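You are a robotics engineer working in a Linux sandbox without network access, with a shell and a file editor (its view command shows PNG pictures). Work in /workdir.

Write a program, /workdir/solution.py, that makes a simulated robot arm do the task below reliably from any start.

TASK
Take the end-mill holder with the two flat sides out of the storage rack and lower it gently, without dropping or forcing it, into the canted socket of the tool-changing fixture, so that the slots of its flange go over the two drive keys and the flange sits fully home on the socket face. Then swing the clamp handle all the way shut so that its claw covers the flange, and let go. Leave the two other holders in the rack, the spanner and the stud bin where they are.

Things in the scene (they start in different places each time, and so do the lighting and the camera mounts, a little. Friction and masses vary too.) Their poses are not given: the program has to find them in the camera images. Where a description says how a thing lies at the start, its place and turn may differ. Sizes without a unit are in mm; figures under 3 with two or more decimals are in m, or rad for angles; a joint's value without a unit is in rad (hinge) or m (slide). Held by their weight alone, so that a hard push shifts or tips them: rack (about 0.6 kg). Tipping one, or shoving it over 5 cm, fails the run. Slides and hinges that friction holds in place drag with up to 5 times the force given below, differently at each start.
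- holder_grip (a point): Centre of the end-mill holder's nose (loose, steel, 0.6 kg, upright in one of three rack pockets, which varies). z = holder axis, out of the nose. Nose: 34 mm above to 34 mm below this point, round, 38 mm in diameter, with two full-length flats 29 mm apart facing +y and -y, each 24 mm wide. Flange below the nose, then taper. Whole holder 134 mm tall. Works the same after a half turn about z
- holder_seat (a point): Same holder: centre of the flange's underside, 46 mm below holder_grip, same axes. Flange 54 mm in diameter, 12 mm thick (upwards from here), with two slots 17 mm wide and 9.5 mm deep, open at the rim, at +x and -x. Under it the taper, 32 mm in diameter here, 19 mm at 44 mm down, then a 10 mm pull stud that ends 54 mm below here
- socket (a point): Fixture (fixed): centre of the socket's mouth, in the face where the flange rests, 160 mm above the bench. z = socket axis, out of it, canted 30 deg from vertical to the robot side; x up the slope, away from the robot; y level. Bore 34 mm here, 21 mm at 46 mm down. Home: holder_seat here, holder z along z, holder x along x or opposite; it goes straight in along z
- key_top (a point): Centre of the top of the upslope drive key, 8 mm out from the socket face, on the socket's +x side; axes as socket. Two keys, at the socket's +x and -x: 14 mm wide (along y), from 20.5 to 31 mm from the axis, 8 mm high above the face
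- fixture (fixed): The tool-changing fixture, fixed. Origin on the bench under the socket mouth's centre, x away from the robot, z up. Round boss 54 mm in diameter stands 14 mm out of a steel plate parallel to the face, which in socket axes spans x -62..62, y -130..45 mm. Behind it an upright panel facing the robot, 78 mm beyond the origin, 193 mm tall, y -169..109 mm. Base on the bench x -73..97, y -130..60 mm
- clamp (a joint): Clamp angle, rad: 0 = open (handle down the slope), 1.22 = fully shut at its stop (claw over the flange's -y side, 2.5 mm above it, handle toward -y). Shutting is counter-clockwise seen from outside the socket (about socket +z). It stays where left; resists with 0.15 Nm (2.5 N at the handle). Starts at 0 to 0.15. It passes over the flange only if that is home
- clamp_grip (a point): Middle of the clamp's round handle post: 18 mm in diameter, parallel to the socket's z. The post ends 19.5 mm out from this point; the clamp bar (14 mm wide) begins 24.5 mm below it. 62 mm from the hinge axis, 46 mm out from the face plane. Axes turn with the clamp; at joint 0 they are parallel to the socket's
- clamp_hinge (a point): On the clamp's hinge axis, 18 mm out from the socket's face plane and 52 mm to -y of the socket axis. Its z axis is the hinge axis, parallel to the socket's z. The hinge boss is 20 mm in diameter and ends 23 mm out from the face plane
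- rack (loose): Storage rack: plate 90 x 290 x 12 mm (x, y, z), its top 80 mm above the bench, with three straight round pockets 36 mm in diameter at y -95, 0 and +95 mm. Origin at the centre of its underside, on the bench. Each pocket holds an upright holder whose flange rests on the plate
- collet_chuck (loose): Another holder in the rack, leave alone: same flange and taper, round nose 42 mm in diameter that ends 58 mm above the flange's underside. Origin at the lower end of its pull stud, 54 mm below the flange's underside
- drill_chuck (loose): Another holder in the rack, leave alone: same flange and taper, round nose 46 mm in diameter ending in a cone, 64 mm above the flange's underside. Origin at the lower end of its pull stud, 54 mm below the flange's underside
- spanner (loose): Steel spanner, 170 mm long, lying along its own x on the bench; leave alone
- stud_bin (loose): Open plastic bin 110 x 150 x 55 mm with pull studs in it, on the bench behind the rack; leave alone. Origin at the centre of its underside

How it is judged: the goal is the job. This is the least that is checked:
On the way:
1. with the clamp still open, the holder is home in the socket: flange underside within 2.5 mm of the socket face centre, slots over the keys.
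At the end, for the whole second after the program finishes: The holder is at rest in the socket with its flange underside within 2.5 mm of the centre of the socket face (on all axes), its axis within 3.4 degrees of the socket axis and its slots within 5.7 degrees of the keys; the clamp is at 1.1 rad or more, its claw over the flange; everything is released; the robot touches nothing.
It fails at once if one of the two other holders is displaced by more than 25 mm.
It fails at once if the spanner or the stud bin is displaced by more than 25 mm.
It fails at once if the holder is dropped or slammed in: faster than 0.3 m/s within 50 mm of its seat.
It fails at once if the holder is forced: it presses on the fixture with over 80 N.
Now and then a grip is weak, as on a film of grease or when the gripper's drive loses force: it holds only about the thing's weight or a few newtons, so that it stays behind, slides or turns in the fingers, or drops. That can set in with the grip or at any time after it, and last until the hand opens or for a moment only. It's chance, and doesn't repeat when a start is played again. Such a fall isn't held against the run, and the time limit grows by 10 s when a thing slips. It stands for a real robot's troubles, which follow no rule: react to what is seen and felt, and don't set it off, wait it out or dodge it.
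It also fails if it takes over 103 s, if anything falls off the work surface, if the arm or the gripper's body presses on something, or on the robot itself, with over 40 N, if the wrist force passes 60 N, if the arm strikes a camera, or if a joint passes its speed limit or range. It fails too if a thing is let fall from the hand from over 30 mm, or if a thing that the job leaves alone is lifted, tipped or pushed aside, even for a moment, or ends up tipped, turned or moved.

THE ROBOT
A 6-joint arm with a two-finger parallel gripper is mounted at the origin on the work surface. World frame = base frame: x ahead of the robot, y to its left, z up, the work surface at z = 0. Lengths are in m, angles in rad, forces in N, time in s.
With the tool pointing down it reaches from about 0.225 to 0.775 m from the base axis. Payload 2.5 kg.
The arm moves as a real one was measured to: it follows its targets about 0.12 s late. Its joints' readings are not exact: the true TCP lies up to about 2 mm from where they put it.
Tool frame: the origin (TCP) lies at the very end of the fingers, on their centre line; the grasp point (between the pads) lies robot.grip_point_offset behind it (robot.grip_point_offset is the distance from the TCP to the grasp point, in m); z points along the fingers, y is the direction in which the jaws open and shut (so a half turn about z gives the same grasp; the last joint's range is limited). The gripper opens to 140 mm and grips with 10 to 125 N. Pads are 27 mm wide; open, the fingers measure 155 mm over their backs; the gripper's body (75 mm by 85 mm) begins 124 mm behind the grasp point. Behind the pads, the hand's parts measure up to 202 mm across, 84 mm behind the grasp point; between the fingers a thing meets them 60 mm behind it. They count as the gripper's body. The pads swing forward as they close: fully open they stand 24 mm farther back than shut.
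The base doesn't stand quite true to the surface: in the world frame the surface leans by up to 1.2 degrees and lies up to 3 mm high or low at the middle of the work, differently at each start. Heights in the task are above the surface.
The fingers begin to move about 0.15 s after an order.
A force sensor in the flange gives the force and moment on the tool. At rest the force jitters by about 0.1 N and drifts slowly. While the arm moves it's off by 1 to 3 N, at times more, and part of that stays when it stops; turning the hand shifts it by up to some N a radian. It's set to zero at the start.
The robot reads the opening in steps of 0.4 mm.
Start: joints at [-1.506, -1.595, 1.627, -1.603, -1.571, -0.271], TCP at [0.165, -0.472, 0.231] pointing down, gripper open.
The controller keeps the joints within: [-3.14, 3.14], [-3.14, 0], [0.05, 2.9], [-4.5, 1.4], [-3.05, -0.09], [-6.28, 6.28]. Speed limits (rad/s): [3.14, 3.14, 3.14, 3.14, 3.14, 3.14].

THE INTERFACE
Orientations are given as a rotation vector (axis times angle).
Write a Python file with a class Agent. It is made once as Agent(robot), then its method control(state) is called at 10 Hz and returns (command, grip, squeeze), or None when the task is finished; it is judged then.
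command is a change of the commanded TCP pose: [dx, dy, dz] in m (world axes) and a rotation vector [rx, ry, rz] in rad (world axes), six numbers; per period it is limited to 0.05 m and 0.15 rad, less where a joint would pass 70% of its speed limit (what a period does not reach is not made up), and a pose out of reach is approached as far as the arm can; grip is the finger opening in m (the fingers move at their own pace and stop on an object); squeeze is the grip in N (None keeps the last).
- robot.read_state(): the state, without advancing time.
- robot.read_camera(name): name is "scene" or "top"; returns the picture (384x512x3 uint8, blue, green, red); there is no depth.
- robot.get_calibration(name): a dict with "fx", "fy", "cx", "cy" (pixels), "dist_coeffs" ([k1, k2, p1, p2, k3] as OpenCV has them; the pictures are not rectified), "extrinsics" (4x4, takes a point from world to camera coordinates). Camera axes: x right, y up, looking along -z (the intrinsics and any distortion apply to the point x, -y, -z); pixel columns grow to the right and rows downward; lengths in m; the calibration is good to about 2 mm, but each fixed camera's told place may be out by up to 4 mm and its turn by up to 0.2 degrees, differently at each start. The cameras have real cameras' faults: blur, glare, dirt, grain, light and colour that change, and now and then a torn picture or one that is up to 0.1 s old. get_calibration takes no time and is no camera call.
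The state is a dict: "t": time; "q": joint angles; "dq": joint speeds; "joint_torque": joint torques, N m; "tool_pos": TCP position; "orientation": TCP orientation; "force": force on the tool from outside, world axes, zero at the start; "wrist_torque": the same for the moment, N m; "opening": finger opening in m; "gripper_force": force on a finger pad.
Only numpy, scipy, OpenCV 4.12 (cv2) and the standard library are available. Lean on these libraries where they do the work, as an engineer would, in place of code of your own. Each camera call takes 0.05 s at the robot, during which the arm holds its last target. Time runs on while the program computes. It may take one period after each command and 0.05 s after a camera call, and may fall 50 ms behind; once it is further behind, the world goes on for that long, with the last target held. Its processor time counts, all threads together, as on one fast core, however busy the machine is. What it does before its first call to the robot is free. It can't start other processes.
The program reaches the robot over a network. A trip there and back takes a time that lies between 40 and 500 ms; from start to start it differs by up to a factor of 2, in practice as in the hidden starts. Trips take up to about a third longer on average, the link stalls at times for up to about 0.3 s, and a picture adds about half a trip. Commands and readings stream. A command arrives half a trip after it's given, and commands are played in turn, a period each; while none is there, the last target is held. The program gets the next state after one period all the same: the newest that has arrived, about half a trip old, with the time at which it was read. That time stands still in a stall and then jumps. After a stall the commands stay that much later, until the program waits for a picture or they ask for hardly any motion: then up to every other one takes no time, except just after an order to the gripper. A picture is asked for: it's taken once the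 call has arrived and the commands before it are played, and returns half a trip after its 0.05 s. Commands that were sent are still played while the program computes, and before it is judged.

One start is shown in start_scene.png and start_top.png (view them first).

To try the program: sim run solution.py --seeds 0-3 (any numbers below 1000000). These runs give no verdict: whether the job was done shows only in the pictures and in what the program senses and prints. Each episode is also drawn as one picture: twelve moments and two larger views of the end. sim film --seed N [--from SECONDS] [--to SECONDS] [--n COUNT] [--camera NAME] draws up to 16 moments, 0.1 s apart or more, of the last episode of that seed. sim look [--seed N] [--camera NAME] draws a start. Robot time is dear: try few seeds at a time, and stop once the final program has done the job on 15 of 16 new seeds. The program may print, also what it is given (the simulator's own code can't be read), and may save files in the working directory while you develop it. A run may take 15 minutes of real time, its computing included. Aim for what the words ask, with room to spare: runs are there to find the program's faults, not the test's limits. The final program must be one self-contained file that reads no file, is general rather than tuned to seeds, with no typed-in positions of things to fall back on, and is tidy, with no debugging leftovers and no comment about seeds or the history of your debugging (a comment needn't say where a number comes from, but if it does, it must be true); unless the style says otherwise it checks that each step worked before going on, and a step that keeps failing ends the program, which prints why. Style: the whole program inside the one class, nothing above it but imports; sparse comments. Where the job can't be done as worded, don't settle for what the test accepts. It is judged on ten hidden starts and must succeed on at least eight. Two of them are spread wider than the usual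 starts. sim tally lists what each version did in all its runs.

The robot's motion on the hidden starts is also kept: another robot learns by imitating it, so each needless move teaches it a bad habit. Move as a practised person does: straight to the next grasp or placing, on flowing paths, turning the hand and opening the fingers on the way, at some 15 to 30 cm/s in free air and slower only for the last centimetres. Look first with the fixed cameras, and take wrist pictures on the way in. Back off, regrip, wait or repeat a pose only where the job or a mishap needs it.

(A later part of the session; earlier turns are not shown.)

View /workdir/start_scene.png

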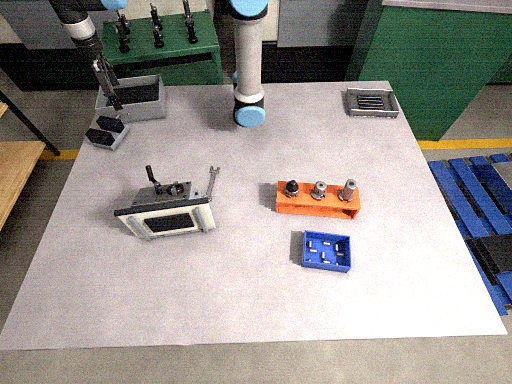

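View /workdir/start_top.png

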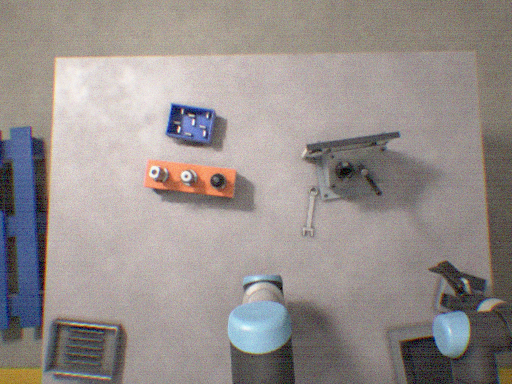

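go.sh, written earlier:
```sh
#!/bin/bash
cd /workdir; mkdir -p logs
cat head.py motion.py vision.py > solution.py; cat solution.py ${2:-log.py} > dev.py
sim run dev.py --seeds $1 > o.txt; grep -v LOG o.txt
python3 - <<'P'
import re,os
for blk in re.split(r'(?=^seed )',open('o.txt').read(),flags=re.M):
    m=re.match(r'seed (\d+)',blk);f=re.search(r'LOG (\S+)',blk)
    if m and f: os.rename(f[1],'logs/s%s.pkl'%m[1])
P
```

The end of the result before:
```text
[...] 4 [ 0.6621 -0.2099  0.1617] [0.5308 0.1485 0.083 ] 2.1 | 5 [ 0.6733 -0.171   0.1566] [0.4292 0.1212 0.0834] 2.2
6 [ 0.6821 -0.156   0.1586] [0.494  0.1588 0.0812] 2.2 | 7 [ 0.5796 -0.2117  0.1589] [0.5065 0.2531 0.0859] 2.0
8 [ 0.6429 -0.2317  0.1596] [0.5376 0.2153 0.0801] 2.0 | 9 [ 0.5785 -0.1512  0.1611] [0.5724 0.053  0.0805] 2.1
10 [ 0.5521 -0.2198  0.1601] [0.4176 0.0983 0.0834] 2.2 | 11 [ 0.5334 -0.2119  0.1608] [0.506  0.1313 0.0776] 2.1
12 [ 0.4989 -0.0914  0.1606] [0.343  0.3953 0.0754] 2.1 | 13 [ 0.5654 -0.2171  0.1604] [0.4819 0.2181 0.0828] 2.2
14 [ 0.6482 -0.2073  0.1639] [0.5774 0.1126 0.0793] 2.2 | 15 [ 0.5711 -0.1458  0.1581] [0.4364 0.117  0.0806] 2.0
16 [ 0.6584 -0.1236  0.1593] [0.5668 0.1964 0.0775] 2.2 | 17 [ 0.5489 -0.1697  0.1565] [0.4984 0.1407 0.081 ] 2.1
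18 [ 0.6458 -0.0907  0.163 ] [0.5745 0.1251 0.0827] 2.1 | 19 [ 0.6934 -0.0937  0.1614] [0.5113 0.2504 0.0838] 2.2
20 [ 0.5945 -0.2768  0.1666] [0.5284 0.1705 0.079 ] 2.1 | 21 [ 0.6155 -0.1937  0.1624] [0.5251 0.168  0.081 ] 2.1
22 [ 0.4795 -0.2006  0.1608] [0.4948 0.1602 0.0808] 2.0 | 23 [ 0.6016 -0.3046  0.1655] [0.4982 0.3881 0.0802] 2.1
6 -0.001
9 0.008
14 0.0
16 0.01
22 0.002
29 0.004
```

```bash
cd /workdir && cat solution.py
```

```bash
cd /workdir && cat go.sh log.py exp2.py show.py ph.py; ls; sim tally
```

```text
import itertools

import cv2
import numpy as np
from scipy.optimize import least_squares
from scipy.spatial.transform import Rotation, Slerp


class Agent:
    """Moves the end-mill holder from the rack into the canted socket and shuts the clamp.

    A pose is a pair (rotation matrix, position in m). Edge models are in mm.
    """

    CAMERAS = ("top", "scene")
    DT = 0.1
    UP = np.array([0.0, 0.0, 1.0])
    CANT = Rotation.from_euler("y", -30, degrees=True).as_matrix()
    FLIP = np.diag([1.0, -1.0, -1.0])  # tool axes in the axes of the thing gripped
    POCKETS = (-0.095, 0.0, 0.095)
    GRIP_HEIGHT = 0.025  # TCP above the flange's underside
    ENTRY, HOVER = 0.058, 0.12  # flange above the socket's face
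    HOME_TOLERANCE = 0.0042  # about half the keys' height
    HINGE = np.array([0.0, -0.052, 0.0])
    HANDLE_RADIUS = 0.062
    HANDLE_OPEN = np.radians(200)  # bearing of the handle about the socket's z
    CLAMP_SHUT = 1.22
    FLATS = 0.029
    SQUEEZE = 45.0
    SAG = 0.001  # of the loaded arm, down the slope
    LEVER = 0.35  # from the force sensor to contacts below the fingers

    class Failure(Exception):
        pass

    def __init__(self, robot):
        self.robot = robot
        self.calibration = {name: robot.get_calibration(name) for name in self.CAMERAS}
        self.state = robot.read_state()
        self.rot, self.pos = self.tool_pose()
        self.start = self.rot, self.pos
        self.velocity = np.zeros(3)
        self.grip = self.state["opening"]
        self.cameras = self.socket = self.pockets = self.clamp = None
        self.held = None  # pose of the holder's seat in tool axes
        self.feel = None  # opening and pad force of the grip when last known to be sound
        self.centre = np.array([0.001, 0.0])  # the bore's axis as felt, in socket axes
        self.steps = self.job()

    def control(self, state):
        self.state = state
        try:
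            rot, pos = next(self.steps)
        except StopIteration:
            return None
        except self.Failure as reason:
            print(f"Stopped: {reason}")
            return None
        command = np.r_[pos - self.pos, Rotation.from_matrix(rot @ self.rot.T).as_rotvec()]
        self.rot, self.pos, self.velocity = rot, pos, command[:3] / self.DT
        return command, self.grip, self.SQUEEZE

    # The job. Each step is a generator of tool poses, one per period.

    def job(self):
        holder = self.survey()
        for _ in range(4):
            if (yield from self.fetch(holder)) and (yield from self.insert()):
                break
            holder = yield from self.relocate()
            if np.linalg.norm(holder[1] - self.socket[1]) < self.HOME_TOLERANCE:
                break
        else:
            raise self.Failure("the holder keeps slipping out of the hand")
        for _ in range(3):
            yield from self.shut_clamp()
            self.clamp = self.find_clamp(self.look(1)[0], 1.35)
            if self.clamp > self.CLAMP_SHUT - 0.07:
                return
        raise self.Failure("the clamp does not shut")

    def fetch(self, holder):
        """Brings the holder to the socket's mouth; False if it is not in the hand there."""
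        rot, seat = holder
        if rot[:, 0] @ self.socket[0][:, 0] < 0:
            rot = rot @ self.turn(np.pi)
        self.held = self.FLIP, np.array([0, 0, self.GRIP_HEIGHT])
        tool, grasp = self.tool_for(rot, seat)
        self.grip = 0.05
        yield from self.glide([grasp + 0.15 * rot[:, 2], grasp], tool, turning=(0, 0.8), blend=0.09)
        for _ in range(3):
            if not (yield from self.take_hold()):
                return False
            if (yield from self.until(self.slipping, self.carry(holder, self.ENTRY))):
                return True
            yield from self.brake()
            if self.empty():
                return False
            weak = self.state["gripper_force"] < 0.8 * self.SQUEEZE
            if not (weak and self.rot[:, 2] @ self.UP < -0.985):
                return (yield from self.realign(self.carry(holder, self.HOVER)))
            if not (yield from self.put_back(tool, grasp)):
                return False
        return False

    def take_hold(self):
        self.grip = 0.0
        yield from self.wait(lambda: self.state["gripper_force"] > 0.5 or self.state["opening"] < 0.02, 3)
        yield from self.wait(lambda: not self.empty() and abs(self.state["gripper_force"] - self.SQUEEZE) < 2.5, 0.5)
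        self.feel = self.state["opening"], self.SQUEEZE
        return not self.empty()

    def entry_pose(self, height):
        rot, mouth = self.socket
        return self.tool_for(rot, mouth + rot @ [self.centre[0] + self.SAG, self.centre[1], height])

    def carry(self, source, height):
        """Up out of the source pocket, over its neighbours and down the socket's axis to the given height."""
        out, up = self.socket[0][:, 2], source[0][:, 2]
        tool, goal = self.entry_pose(height)
        if np.linalg.norm(self.pos - goal) < 0.1:
            return self.glide([goal], tool, gentle=np.inf)
        x, y, _ = self.CANT @ self.socket[0].T @ (self.pos - goal)
        over_panel = 0.05 if x > 0.5 * abs(y) else 0.0
        lift, run_in, end_speed = (0.15, 0.047, 0.05) if height == self.ENTRY else (0.195, 0.002, 0.0)
        lifted = (self.pos - source[1]) @ up - self.GRIP_HEIGHT
        rise = lift + over_panel - lifted
        path = [self.pos + rise * up] if rise > 0.005 else []
        path += [goal + (run_in + over_panel) * out, goal]
        return self.glide(path, tool, (0.3, 0.9), blend=0.05, gentle=0.04 - lifted, end_speed=end_speed)

    def put_back(self, tool, grasp):
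        """Returns a weakly gripped holder to its pocket and lets go, ready for a fresh grip."""
        up = -tool[:, 2]
        if np.linalg.norm(np.cross(self.pos - grasp, up)) > 0.002:
            motion = self.glide([grasp + 0.18 * up, grasp], tool, (0, 0.3), blend=0.03)
        else:
            motion = self.glide([grasp], tool, gentle=np.inf)
        if not (yield from self.until(self.empty, motion)):
            return False
        yield from self.release(0.042)
        return True

    def realign(self, approach):
        """Hovers over the socket, looks at how the holder now sits in the fingers and lines it up again."""
        if not (yield from self.until(self.empty, approach)):
            return False
        yield from self.settle()
        self.held = self.find_in_hand()
        self.feel = self.grip_reading()
        tool, entry = self.entry_pose(self.ENTRY)
        path = [self.entry_pose(self.ENTRY + 0.03)[1], entry]
        return (yield from self.until(self.empty, self.glide(path, tool, (0, 0.5), gentle=np.inf, end_speed=0.05)))

    def insert(self):
        """Seats the holder and lets go of it; False if it leaves the hand before that."""
        out = self.socket[0][:, 2]
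        twists = [0.0, 0.0, 0.05, -0.05]  # tried in turn while the flange lands on the keys
        for _ in range(5):
            if (yield from self.lower(twists[0])):
                break
            yield from self.settle()
            if self.empty():
                return False
            height = self.find_flange_height()
            if height < self.HOME_TOLERANCE:
                break
            slide = self.seat_in_socket(*self.tool_pose())[2] - height
            self.held = self.held[0], self.held[1] - slide * self.held[0][:, 2]
            self.feel = self.grip_reading()
            if height > 0.014:
                if not (yield from self.realign(self.glide([self.pos + (self.HOVER - height) * out], self.rot))):
                    return False
            else:
                twists.append(twists.pop(0))
                yield from self.glide([self.pos + (0.03 - height) * out], self.rot, gentle=np.inf)
                yield from self.settle()
        else:
            raise self.Failure("the holder does not go home in the socket")
        yield from self.release(0.046)
        return True

    def lower(self, twist):
        """Slides the taper down the low side of the bore; True if the flange comes to bear on the face."""
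        rot, mouth = self.socket
        holder = rot @ self.turn(twist)
        *side, height = self.seat_in_socket(self.rot, self.pos)
        start, unloaded, touched, blocked = height, [], False, 0
        for _ in range(200):
            at = self.seat_in_socket(*self.tool_pose())
            if at[2] > start - 0.004 or not unloaded:
                unloaded.append(self.load())
            load = self.load() - np.median(unloaded[-5:], 0)
            press = np.linalg.norm(load[:2])
            bearing = load[2] > 5 + 0.5 * press or press > 25
            blocked = blocked + 1 if bearing else 0
            near_keys = self.HOME_TOLERANCE < at[2] < 0.014
            if (bearing and not near_keys) or blocked > 10 or at[2] < -0.005:
                break
            if self.empty() or (at[2] > 0.014 and self.slipping(2)):
                break

            # The wall pushes toward the axis, and the taper's clearance says how far off that is
            if not bearing and at[2] < 0.044:
                if press > 0.8 and at[2] > 0.009:
                    middle = at[:2] + load[:2] * (0.0002 + self.clearance(at[2]) / press)
                    self.centre += (0.5 if touched else 1.0) * (middle - self.centre)
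                    touched = True
                elif press > 2:
                    self.centre += 3e-5 * load[:2]
            lean = self.clearance(height) - 0.0005 if touched else np.interp(height, (0.016, 0.032), (0.0055, 0.003))
            lean *= np.interp(height, (0.002, 0.008, 0.032, 0.042), (0, 1, 1, 0))
            side += np.clip(self.centre + [self.SAG - lean, 0] - side, -0.001, 0.001)

            # Order no more than the arm's give can take up, however late the readings are
            lead = np.interp(at[2], (0.004, 0.006, 0.011, 0.03, 0.06), (0.0012, 0.0019, 0.002, 0.018, 0.06))
            step = self.DT * np.interp(height, (0.003, 0.009, 0.02, 0.055), (0.004, 0.006, 0.016, 0.05))
            height = at[2] - 0.0002 if bearing else min(height, max(height - step, at[2] - lead))
            yield self.tool_for(holder, mouth + rot @ [*side, height])
        if bearing:
            yield self.tool_for(holder, mouth + rot @ [*side, at[2]])
        return bearing and at[2] <= self.HOME_TOLERANCE

    @staticmethod
    def clearance(height):
        return 0.001 + 0.148 * height

    def relocate(self):
        """Finds the holder again after it has left the hand."""
        yield from self.brake()
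        yield from self.release(0.05)
        if self.pos[2] < 0.28:
            yield from self.glide([self.pos + min(0.28 - self.pos[2], 0.15) * -self.rot[:, 2]], self.rot)
        holder = self.spot(self.look(2, ["scene"]))
        if holder is None:
            yield from self.glide([self.pos + 0.06 * self.UP, self.start[1] + 0.1 * self.UP], self.start[0])
            holder = self.spot(self.look(3))
        if holder is None:
            raise self.Failure("the holder has fallen and is neither in the rack nor in the socket")
        return holder

    def release(self, opening):
        self.grip = opening
        if not (yield from self.wait(lambda: self.state["opening"] > opening - 0.01, 3)):
            raise self.Failure("the fingers do not open")

    def hinge(self):
        return self.socket[1] + self.socket[0] @ (self.HINGE + [0.001, self.centre[1], 0])

    def handle_pose(self, angle):
        handle = self.socket[0] @ self.turn(self.HANDLE_OPEN + angle)
        return handle @ self.turn(np.pi) @ self.FLIP, self.hinge() + handle @ [self.HANDLE_RADIUS, 0, 0.034]

    def shut_clamp(self):
        out = self.socket[0][:, 2]
        tool, post = self.handle_pose(self.clamp)
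        rise = max(0.07 - (self.pos - post) @ out, 0.002)
        yield from self.glide([self.pos + rise * out, post + 0.07 * out, post], tool, turning=(0.15, 0.85))
        self.grip = 0.02  # loosely round the post, so that it can turn and slide between the pads
        yield from self.stay(0.2)
        yield from self.swing()
        self.grip = 0.036
        yield from self.stay(0.2)
        yield from self.glide([self.pos + 0.07 * out], self.rot)

    def swing(self):
        """Follows the handle's arc until it is felt to stop."""
        angle, rate, pushes = self.clamp, 0.0, []
        end = self.CLAMP_SHUT + 0.03  # the hand runs ahead of the post by its play
        for _ in range(80):
            tool, pos = self.tool_pose()
            x, y, _ = (self.socket[0] @ self.turn(self.HANDLE_OPEN)).T @ (pos - self.hinge())
            reached = np.arctan2(y, x)
            push = tool[:, 0] @ self.state["wrist_torque"] / self.LEVER
            if reached < end - 0.07 or not pushes:
                pushes.append(push)
            drag = np.median(pushes[-3:])
            if (reached > end - 0.07 and push > drag + 3) or push > pushes[0] + 28 or reached > end + 0.12:
                break
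            give = 0.002 * np.clip(drag - pushes[0], 0, 15)
            rate = min(rate + 0.25, np.interp(end + give - angle, (0.02, 0.25), (0.08, 0.9)))
            angle = min(angle + rate * self.DT, max(end, reached + 0.035) + give)
            yield self.handle_pose(angle)
        if angle - reached < 0.12:
            yield self.handle_pose(reached)

    # Sensing and motion

    def tool_pose(self):
        return Rotation.from_rotvec(self.state["orientation"]).as_matrix(), np.array(self.state["tool_pos"])

    def seat_in_socket(self, rot, pos):
        return self.socket[0].T @ (pos + rot @ self.held[1] - self.socket[1])

    def load(self):
        """Force on the holder in socket axes; sideways it is read from the moment, which is less noisy."""
        rot = self.socket[0]
        moment = rot.T @ self.state["wrist_torque"]
        return np.array([-moment[1] / self.LEVER, moment[0] / self.LEVER, rot[:, 2] @ self.state["force"]])

    def grip_reading(self):
        return self.state["opening"], self.state["gripper_force"]

    def tool_for(self, rot, seat):
        tool = rot @ self.held[0].T
        return tool, seat - tool @ self.held[1]

    def empty(self):
        opening, force = self.grip_reading()
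        return not (-0.004 < opening - self.FLATS < 0.001 and force > 0.5)

    def slipping(self, slack=1):
        """A slide shows as a change of pad force, and as a narrower opening toward the fingertips."""
        opening, force = np.subtract(self.grip_reading(), self.feel)
        return abs(force) > 3 * slack or opening < -0.0003 * slack

    def until(self, alarm, motion):
        for pose in motion:
            if alarm():
                return False
            yield pose
        return True

    def stay(self, seconds):
        return [(self.rot, self.pos)] * round(seconds / self.DT)

    def wait(self, done, seconds):
        return not (yield from self.until(done, self.stay(seconds)))

< truncated lines 330-427 >
...ck_model(self, camera, rot, pos):
        corners = np.array(list(itertools.product((-45, 45), (-145, 145), (0, 80))), float)
        pixels = np.float32(self.project(camera, corners @ rot.T * 1e-3 + pos))
        hull = cv2.convexHull(pixels, returnPoints=False, clockwise=True).ravel()
        return self.edge(corners[[*hull, hull[0]]], 1)

    def nose_model(self):
        ends = [self.arc((0, 0, 80), 19, a - 49.7, a + 49.7, 8) for a in (0, 180)]
        outline = self.edge(np.vstack([*ends, ends[0][:1]]), 0, 4)
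        return np.vstack([outline, self.edge(self.arc((0, 0, 80), 7.5), -1, 4)])

    def flange_model(self, eye):
        half = np.vstack([(17.5, 8.5, 12), self.arc((0, 0, 12), 27, 18.3, 161.7, 14), (-17.5, 8.5, 12)])
        rim = np.vstack([self.edge(half, 0, 3), self.edge(half * [-1, -1, 1], 0, 3)])
        sight = eye - rim[:, :3]
        ray = rim[:, None, :2] + np.linspace(7, 68, 9)[:, None] * (sight[:, :2] / sight[:, 2:])[:, None]
        behind_nose = (np.linalg.norm(ray, axis=2) < 20) & (abs(ray[..., 1]) < 15.5)
        return rim[~behind_nose.any(1)]

    def shank_model(self, eye):
        """Outline of the flange, the taper and the stud."""
        facing = np.degrees(np.arctan2(eye[1], eye[0]))
        hidden = min(22 * max(eye[2], 0) / np.hypot(*eye[:2]), 38)
        sections = (27, 12, 12), (27, 0, 12), (16 - 0.148 * hidden, -hidden, 1), (9.5, -44, 4), (5, -46, 1), (5, -54, 3)
        rings = [self.arc((0, 0, z), radius, facing - 90, facing + 90, n) for radius, z, n in sections]
        sides = [[upper[k], lower[k]] for upper, lower in zip(rings[::2], rings[1::2]) for k in (0, -1)]
        return np.vstack([self.edge(corners, 0, 3) for corners in (*sides, rings[0], rings[1], rings[3], rings[5])])

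    def handle_model(self, eye):
        facing = np.degrees(np.arctan2(eye[1], eye[0] - 62))
        end = self.arc((62, 0, 65.5), 9, facing + 90, facing + 270, 6)
        post = np.vstack([end[0] - [0, 0, 41], end, end[-1] - [0, 0, 41]])
        bar = [(14, -7, 19), (52, -7, 19)], [(52, 7, 19), (14, 7, 19)]
        return np.vstack([self.edge(corners, -1, 3) for corners in (post, *bar)])

    # Vision

    @staticmethod
    def project(camera, points):
        local = points @ camera["extrinsics"][:3, :3].T + camera["extrinsics"][:3, 3]
        x, y = -local[..., 0] / local[..., 2], local[..., 1] / local[..., 2]
        k1, k2, p1, p2, k3 = camera["dist_coeffs"]
        r2 = x * x + y * y
        radial = 1 + r2 * (k1 + r2 * (k2 + r2 * k3))
        u = x * radial + 2 * p1 * x * y + p2 * (r2 + 2 * x * x)
        v = y * radial + 2 * p2 * x * y + p1 * (r2 + 2 * y * y)
        return np.stack([camera["fx"] * u + camera["cx"], camera["fy"] * v + camera["cy"]], -1)

    @staticmethod
    def eye(camera, rot, pos):
        return rot.T @ (np.linalg.inv(camera["extrinsics"])[:3, 3] - pos) * 1e3

    @staticmethod
    def sample(image, pixels):
        return cv2.remap(image, np.float32(pixels), None, cv2.INTER_CUBIC)

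    @staticmethod
    def gradients(image, blur, floor):
        """Gradient field in which every clear edge has about unit length."""
        image = cv2.GaussianBlur(image, (0, 0), blur)
        field = np.dstack([cv2.Scharr(image, cv2.CV_32F, 1, 0), cv2.Scharr(image, cv2.CV_32F, 0, 1)]) / 32
        size = np.linalg.norm(field, axis=2, keepdims=True)
        return field / np.hypot(size, 2.5 * np.median(size) + floor)

    def look(self, frames, names=CAMERAS):
        """Brightness and orangeness of the mean picture of each camera."""
        grey, orange = {}, {}
        for name in names:
            image = np.mean([self.robot.read_camera(name) for _ in range(frames)], 0, dtype=np.float32)
            balanced = image / np.median(image[100:280, 100:410], (0, 1))
            grey[name] = image.mean(2)
            orange[name] = balanced[..., 2] - balanced[..., 0]
        return grey, orange

    def outline(self, camera, model, rot, pos):
        points = pos[..., None, :] + model[:, :3] @ rot.T * 1e-3
        pixels = self.project(camera, points)
        along = self.project(camera, points + model[:, 3:6] @ rot.T * 1e-3) - pixels
        return pixels, along[..., ::-1] * [1, -1] / np.linalg.norm(along, axis=-1, keepdims=True)

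    def match(self, camera, field, model, rot, places):
        """Agreement, from -1 to 1, of each model point with the picture at each of the places."""
        pixels, normal = self.outline(camera, model, rot, np.atleast_2d(places))
        seen = self.sample(field, pixels)
        across = seen[..., 0] * normal[..., 0] + seen[..., 1] * normal[..., 1]
        along = seen[..., 0] * normal[..., 1] - seen[..., 1] * normal[..., 0]
        return across * np.where(model[:, 6] == 0, across, abs(across) * model[:, 6]) - along**2

    @staticmethod
    def grid(xs, ys, zs):
        return np.stack(np.meshgrid(xs, ys, zs), -1).reshape(-1, 3)

    def search(self, fields, models, xs, ys, zs, yaws, thin):
        places = self.grid(xs, ys, zs)
        scores = np.array([
            sum(self.match(self.calibration[n], fields[n], models[n][::thin], self.turn(yaw), places).mean(1)
                for n in self.CAMERAS) for yaw in yaws])
        i, j = np.unravel_index(scores.argmax(), scores.shape)
        return np.r_[places[j], yaws[i]], scores.max() / len(self.CAMERAS)

    def search_near(self, fields, models, guess, step):
        near = np.arange(-3, 4) * step
        return self.search(fields, models, *(value + near for value in guess[:3]), guess[3] + 5 * near, 2)

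    def find_fixture(self, grey, models):
        wide = {n: self.gradients(np.log(grey[n] + 20), 1.5, 0.013) for n in grey}
        sharp = {n: self.gradients(np.log(grey[n] + 20), 0.9, 0.022) for n in grey}
        guess, _ = self.search(wide, models, np.arange(0.3, 0.84, 0.009), np.arange(-0.5, 0.3, 0.009), [0],
                               np.radians(np.arange(-36, 37, 4)), 5)
        return self.search_near(sharp, models, guess, 0.003)

    def find_rack(self, orange):
        x, y = np.meshgrid(np.arange(0.1, 0.9, 0.006), np.arange(-0.6, 0.65, 0.006))
        plane = np.dstack([x, y, np.full_like(x, 0.08)])
        plan = np.maximum(self.sample(orange["top"], self.project(self.calibration["top"], plane)), 0)
        patch = np.dstack(np.meshgrid(*[np.arange(-30, 31) * 0.006] * 2))
        yaws, responses = np.radians(np.arange(-90, 90, 5)), []
        for yaw in yaws:
            beyond = (abs(patch @ self.turn(yaw)[:2, :2]) - [0.045, 0.145]).max(2)
            responses.append(cv2.filter2D(plan, -1, (beyond < 0) - 0.3 * (beyond < 0.03)))
        k, row, column = np.unravel_index(np.argmax(responses), np.shape(responses))
        yaw, pos = yaws[k], plane[row, column] * [1, 1, 0]
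        models = {n: self.rack_model(self.calibration[n], self.turn(yaw), pos) for n in orange}
        fields = {n: self.gradients(orange[n], 1.2, 0.02) for n in orange}
        guess, _ = self.search_near(fields, models, np.r_[pos, yaw], 0.008)
        return *self.search_near(fields, models, guess, 0.003), models

    def nearest_edges(self, image, camera, model, pose, reach):
        pixels, normal = self.outline(camera, model, *pose)
        offsets = np.arange(-4, 4.01, 0.1)
        profile = self.sample(image, pixels[:, None] + offsets[:, None] * normal[:, None])
        rise, offsets = profile[:, 10:] - profile[:, :-10], offsets[5:-5]
        rise = np.where(model[:, 6:] == 0, abs(rise), rise * model[:, 6:])
        peak = (rise[:, 1:-1] >= rise[:, 2:]) & (rise[:, 1:-1] >= rise[:, :-2])
        rise = np.maximum(rise, 0) * np.pad(peak, ((0, 0), (1, 1))) * np.exp(-0.5 * (offsets / reach) ** 2)
        strength = rise.max(1)
        weight = strength / (strength + 0.5 * np.median(strength) + 1e-9)
        return pixels + offsets[rise.argmax(1), None] * normal, normal, weight

    def adjust(self, guesses, views):
        """Fits the things' poses, the bench's height and lean and the cameras' errors together."""
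        middle = np.mean(guesses, 0)[:3] * [1, 1, 0]
        spread = np.r_[0.003, 0.01, 0.01, ([0.0015] * 3 + [0.002] * 3) * 2]

        def unpack(p):
            lean = Rotation.from_rotvec([p[7], p[8], 0]).as_matrix()
            poses = [(lean @ self.turn(yaw), middle + lean @ ([x, y, p[6]] - middle))
                     for x, y, yaw in p[:6].reshape(2, 3)]
            cameras = {}
            for name, error in zip(self.CAMERAS, p[9:].reshape(2, 6)):
                shift = np.eye(4)
                shift[:3] = np.c_[Rotation.from_rotvec(error[:3]).as_matrix(), error[3:]]
                cameras[name] = dict(self.calibration[name], extrinsics=shift @ self.calibration[name]["extrinsics"])
            return poses, cameras

        def misfit(p, edges):
            poses, cameras = unpack(p)
            return np.concatenate([
                ((self.project(cameras[n], model[:, :3] @ poses[k][0].T / 1e3 + poses[k][1]) - pixels) * normal).sum(1)
                for (k, n, model, _), (pixels, normal, _) in zip(views, edges)])

        p = np.r_[np.array(guesses)[:, [0, 1, 3]].ravel(), np.mean(guesses, 0)[2], np.zeros(14)]
        for reach in (2.5, 1.5, 1.0, 0.8):
            poses, cameras = unpack(p)
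            edges = [self.nearest_edges(image, cameras[n], model, poses[k], reach) for k, n, model, image in views]
            for _ in range(2):
                weight = np.concatenate([e[2] for e in edges]) / np.hypot(1, misfit(p, edges) / (0.4 * reach)) / 0.6
                p = least_squares(lambda q: np.r_[misfit(q, edges) * weight, q[6:] / spread], p,
                                  method="lm", max_nfev=50).x
        return unpack(p)

    def find_holder(self, grey, orange, seats):
        """Pose of the holder near the best of the given seat poses, and how well its nose matches."""
        fields = {n: (self.gradients(np.log(grey[n] + 20), 0.6, 0.06), self.gradients(orange[n], 0.6, 0.15))
                  for n in grey}
        nose = self.nose_model()
        near = np.linspace(-0.002, 0.002, 5)
        shifts = self.grid(near, near, [0])

        def score(name, model, rot, places):
            camera, (light, colour) = self.cameras[name], fields[name]
            return (self.match(camera, light, model, rot, places).sum(1)
                    + self.match(camera, colour, model[model[:, 6] == 0], rot, places).sum(1))

        def quality(seat):
            rot, places = seat[0], seat[1] + shifts @ seat[0].T
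            best = max(sum(score(n, nose, rot @ self.turn(a), places) for n in fields).max()
                       for a in np.radians(np.arange(0, 180, 15)))
            return best / (len(fields) * len(nose))

        qualities = [quality(seat) for seat in seats]
        rot, pos = seats[np.argmax(qualities)]
        places = pos + shifts @ rot.T
        yaws = np.radians(np.arange(-90, 90, 3))
        scores = np.array([
            sum(score(n, np.vstack([nose, self.flange_model(self.eye(self.cameras[n], r, pos))]), r, places)
                for n in fields)
            for r in (rot @ self.turn(a) for a in yaws)])
        belief = np.exp((scores - scores.max()) / 3)
        yaw = np.angle(belief.sum(1) @ np.exp(2j * yaws)) / 2
        return (rot @ self.turn(yaw), belief.sum(0) @ places / belief.sum()), max(qualities)

    def spot(self, pictures):
        """The holder's pose if it stands in the rack or the socket, else None."""
        rot, mouth = self.socket
        holder, quality = self.find_holder(*pictures, self.pockets)
        if quality > 0.45:
            return holder
        holder, quality = self.find_holder(*pictures, [(rot, mouth + rot[:, 2] * height) for height in (0, 0.008)])
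        return (rot, holder[1]) if quality > 0.28 else None

    def scene_edges(self):
        grey, _ = self.look(2, ["scene"])
        return self.cameras["scene"], self.gradients(np.log(grey["scene"] + 20), 0.7, 0.05)

    def find_flange_height(self):
        """How far above the face the flange is, judged by the top of the nose between the fingers."""
        rot, mouth = self.socket
        offsets = self.grid([0], np.linspace(-0.002, 0.002, 5), np.arange(-0.004, 0.06, 0.001))
        scores = self.match(*self.scene_edges(), self.nose_model(), rot, mouth + offsets @ rot.T).mean(1)
        return offsets[scores.argmax(), 2]

    def find_in_hand(self):
        """Pose of the holder in tool axes after it has slid and swung about the middle of the pads."""
        camera, field = self.scene_edges()
        self.state = self.robot.read_state()
        tool, pos = self.tool_pose()
        hand, pivot = tool @ self.FLIP, 0.025
        _, errors, slides = self.grid([0], np.linspace(-0.005, 0.005, 11), np.arange(-0.012, 0.05, 0.001)).T
        fits = []
        for tilt in np.arange(-0.06, 0.6, 0.02):
            rot = Rotation.from_euler("y", tilt).as_matrix()
            seats = [0, 0, pivot] - np.outer(pivot + self.GRIP_HEIGHT + slides, rot[:, 2])
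            places = pos + (seats + np.outer(errors, [0, 1, 0])) @ hand.T
            model = np.vstack([self.nose_model(), self.shank_model(self.eye(camera, hand @ rot, pos))])
            scores = self.match(camera, field, model, hand @ rot, places).mean(1)
            fits.append((scores.max(), self.FLIP @ rot, self.FLIP @ seats[scores.argmax()]))
        return max(fits, key=lambda fit: fit[0])[1:]

    def find_clamp(self, grey, most):
        fields = {n: self.gradients(np.log(grey[n] + 20), 0.6, 0.06) for n in grey}
        hinge = self.socket[1] + self.socket[0] @ self.HINGE
        angles = np.arange(-0.1, most, 0.015)
        scores = [
            sum(self.match(camera, fields[n], self.handle_model(self.eye(camera, rot, hinge)), rot, hinge).mean()
                for n, camera in self.cameras.items())
            for rot in (self.socket[0] @ self.turn(self.HANDLE_OPEN + a) for a in angles)]
        return angles[np.argmax(scores)]

    def survey(self):
        models = self.fixture_models()
        for frames in (2, 4, 6):
            grey, orange = self.look(frames)
            fixture, fixture_score = self.find_fixture(grey, models)
            rack, rack_score, rack_models = self.find_rack(orange)
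            if fixture_score < 0.3 or rack_score < 0.45:
                continue
            views = [(k, n, model[n], cv2.GaussianBlur(image[n], (0, 0), 0.6))
                     for k, (model, image) in enumerate(((models, grey), (rack_models, orange))) for n in self.CAMERAS]
            (fixture, rack), self.cameras = self.adjust([fixture, rack], views)
            self.socket = fixture[0] @ self.CANT, fixture[1] + fixture[0] @ [0.001, 0, 0.1605]
            self.pockets = [(rack[0], rack[1] + rack[0] @ [0, y, 0.08]) for y in self.POCKETS]
            self.clamp = self.find_clamp(grey, 0.3)
            holder, quality = self.find_holder(grey, orange, self.pockets)
            if quality > 0.45:
                return holder
        raise self.Failure("the fixture, the rack or the holder cannot be made out in the pictures")
```

```text
#!/bin/bash
cd /workdir; mkdir -p logs
cat solution.py ${2:-log.py} > dev.py
sim run dev.py --seeds $1 > o.txt; grep -v LOG o.txt
python3 - <<'P'
import re,os
for blk in re.split(r'(?=^seed )',open('o.txt').read(),flags=re.M):
    m=re.match(r'seed (\d+)',blk);f=re.search(r'LOG (\S+)',blk)
    if m and f: os.rename(f[1],'logs/s%s.pkl'%m[1])
P

import pickle, time, os
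Base = Agent
class Agent(Base):
    def __init__(s, robot):
        s.log=[]; s.pics=[]; s.phase=''
        class Rb:
            def __getattr__(_, k): return getattr(robot,k)
            def read_camera(_, n):
                im=robot.read_camera(n); s.pics.append((len(s.log),n,im)); return im
        Base.__init__(s, Rb())
    def control(s, st):
        out = Base.control(s, st)
        names=[];g=s.steps
        while g is not None and getattr(g,'gi_frame',None) is not None:
            names.append(g.gi_code.co_name); g=g.gi_yieldfrom
        s.log.append(dict(st, cp=s.pos, cr=s.rot, grip=s.grip, phase=s.phase or '/'.join(n[:6] for n in names[1:3]), S=getattr(s,'socket',None)))
        if out is None or np.linalg.norm(st['force'])>38:
            f='/workdir/logs/l_%d.pkl'%(abs(s.calibration['top']['extrinsics'][0,3])*1e9)
            pickle.dump(dict(log=s.log,pics=s.pics,cal=s.calibration,cams=getattr(s,'cameras',None),socket=getattr(s,'socket0',getattr(s,'socket',None)),pockets=getattr(s,'pockets',None)),open(f,'wb'))
            print('LOG',f)
        return out

    def _t(name,fmt,gen=False):
        f=getattr(Base,name)
        def g(s,*a,**k):
            r=yield from f(s,*a,**k); print('%.1f'%s.state['t'],name,fmt(s,r)); return r
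        def h(s,*a,**k):
            r=f(s,*a,**k); print('%.1f'%s.state['t'],name,fmt(s,r)); return r
        return g if gen else h
    survey=_t('survey',lambda s,r:(s.socket[1].round(3),r[1].round(3)))
    lower=_t('lower',lambda s,r:(bool(r),(s.seat_in_socket(*s.tool_pose())*1e3).round(1),(s.centre*1e3).round(1)),True)
    brake=_t('brake',lambda s,r:np.round(s.grip_reading(),4),True)
    put_back=_t('put_back',lambda s,r:r,True)
    spot=_t('spot',lambda s,r:r and r[1].round(3))
    find_flange_height=_t('find_flange_height',lambda s,r:round(r,4))
    find_in_hand=_t('find_in_hand',lambda s,r:(r[1].round(4),round(r[0][0,2],2)))
    find_clamp=_t('find_clamp',lambda s,r:round(r,2))

import pickle, time, os
Base = Agent
class Agent(Base):
    def __init__(s, robot):
        s.log=[]; s.pics=[]; s.phase=''
        class Rb:
            def __getattr__(_, k): return getattr(robot,k)
            def read_camera(_, n):
                im=robot.read_camera(n); s.pics.append((len(s.log),n,im)); return im
        Base.__init__(s, Rb())
    def control(s, st):
        out = Base.control(s, st)
        names=[];g=s.steps
        while g is not None and getattr(g,'gi_frame',None) is not None:
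            names.append(g.gi_code.co_name); g=g.gi_yieldfrom
        s.log.append(dict(st, cp=s.pos, cr=s.rot, grip=s.grip, phase=s.phase or '/'.join(n[:6] for n in names[1:3]), S=getattr(s,'socket',None)))
        if out is None or len(s.log)%100==0 and st['t']>60:
            f='/workdir/logs/l_%d.pkl'%(abs(s.calibration['top']['extrinsics'][0,3])*1e9)
            pickle.dump(dict(log=s.log,pics=s.pics,cal=s.calibration,cams=getattr(s,'cameras',None),socket=getattr(s,'socket0',getattr(s,'socket',None)),pockets=getattr(s,'pockets',None)),open(f,'wb'))
            print('LOG',f)
        return out
    CASES=[(0.015,0.12,True),(0.028,0.25,True),(0.008,0.06,True)]
    def case(s):
        if not hasattr(s,'_c'):
            for k in range(99):
                try: os.close(os.open('/workdir/logs/case%d'%k,os.O_CREAT|os.O_EXCL)); break
                except FileExistsError: pass
            s._c=s.CASES[k%len(s.CASES)]; s.first=True; s.fired=False; print('CASE',s._c)
        return s._c
    def tool_for(s,rot,seat):
        slide,tilt,_=s.case()
        if s.first:
            s.first=False
            hand=rot@Rotation.from_euler('y',-tilt).as_matrix()
            s.up=rot[:,2]
            return hand@s.FLIP, seat+rot[:,2]*(0.05+slide)-hand[:,2]*0.025
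        return Base.tool_for(s,rot,seat)
    def carry(s):
        rot,mouth=s.socket; tool,entry=s.entry_pose()
        return s.glide([s.pos+0.17*s.up, entry+0.045*rot[:,2], entry], tool, turning=(0.3,0.9), blend=0.05, gentle=0.04, end_speed=0.05)
    def slipping(s):
        return s.rot[2,2]>-0.9 or s.empty()
import sys,pickle,numpy as np
from scipy.spatial.transform import Rotation as Ro
d=pickle.load(open('logs/s%s.pkl'%sys.argv[1],'rb'));S,c=d['socket']
t0,t1=(float(sys.argv[2]),float(sys.argv[3])) if len(sys.argv)>3 else (0,999);k=int(sys.argv[4]) if len(sys.argv)>4 else 1
f=lambda v,n=1:' '.join('%6.*f'%(n,x) for x in v)
for i,l in enumerate(d['log']):
    if t0<=l['t']<=t1 and i%k==0:
        R=Ro.from_rotvec(l['orientation']).as_matrix()@np.diag([1,-1,-1])
        print('%5.2f %-14s'%(l['t'],l['phase'][:14]),'c',f(S.T@(l['cp']-c)*1e3-[0,0,25]),'m',f(S.T@(l['tool_pos']-c)*1e3-[0,0,25]),'F',f(R.T@l['force']),'T',f(R.T@l['wrist_torque'],2),'o %.1f %.0f'%(l['opening']*1e3,l['gripper_force']))
import pickle,sys,numpy as np,itertools,cv2
rows=[]
for s in sys.argv[1:]:
    d=pickle.load(open('logs/s%s.pkl'%s,'rb'));L=d['log']
    print(s,[(k,len(list(g))/10) for k,g in itertools.groupby([l['phase'] for l in L])])
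    t=np.array([l['t'] for l in L]);P=np.array([l['tool_pos'] for l in L]);k=np.r_[True,np.diff(t)>0.03];t=t[k];P=P[k]
    v=np.linalg.norm(np.diff(P,axis=0),axis=1)/np.diff(t);im=np.full((200,1600,3),255,np.uint8)
    F=np.linalg.norm([l['force'] for l in L],axis=1)[k]
    for x in range(0,40,5): cv2.line(im,(x*40,0),(x*40,200),(220,220,220))
    cv2.polylines(im,[np.int32(np.c_[t[1:]*40,195-v*600])],False,(255,0,0));cv2.polylines(im,[np.int32(np.c_[t*40,195-F*3])],False,(0,0,255));cv2.putText(im,s,(5,20),0,.6,0);rows.append(im)
cv2.imwrite('pics/a.png',np.vstack(rows))
avg.py
avg2.py
cf.py
data
dev.py
ef.py
ef2.py
exp1.py
exp2.py
fx.pkl
go.sh
hf.py
hv.py
kin.py
log.py
logs
o.txt
off.py
off2.py
off3.py
off4.py
old
ph.py
pics
probe.py
show.py
solution.py
st.pkl
start_scene.png
start_top.png
tl.py
v.py
version 1, probe.py: 4 runs, on seeds 0-3; peak wrist force 0 N, highest fall 0 mm, largest shift of a thing to be left alone 0 mm
version 2, probe.py: 20 runs, on seeds 4-23; peak wrist force 0 N, highest fall 0 mm, largest shift of a thing to be left alone 0 mm
version 3, dev.py: 2 runs, on seeds 0-1; peak wrist force 40 N, highest fall 0 mm, largest shift of a thing to be left alone 0 mm
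version 4, dev.py: 4 runs, on seeds 2-5; peak wrist force 43 N, highest fall 0 mm, largest shift of a thing to be left alone 0 mm
version 5, dev.py: 1 runs, on seeds 6; peak wrist force 4 N, highest fall 0 mm, largest shift of a thing to be left alone 0 mm
version 6, dev.py: 8 runs, on seeds 6-13; peak wrist force 49 N, highest fall 81 mm, largest shift of a thing to be left alone 1 mm
version 7, dev.py: 4 runs, on seeds 14-17; peak wrist force 41 N, highest fall 159 mm, largest shift of a thing to be left alone 176 mm
version 8, dev.py: 3 runs, on seeds 15,17-18; peak wrist force 26 N, highest fall 0 mm, largest shift of a thing to be left alone 0 mm
version 9, dev.py: 12 runs, on seeds 19-30; peak wrist force 62 N, highest fall 0 mm, largest shift of a thing to be left alone 1 mm
version 10, dev.py: 9 runs, on seeds 19-27; peak wrist force 34 N, highest fall 0 mm, largest shift of a thing to be left alone 1 mm
The program as it stands hasn't run.
```

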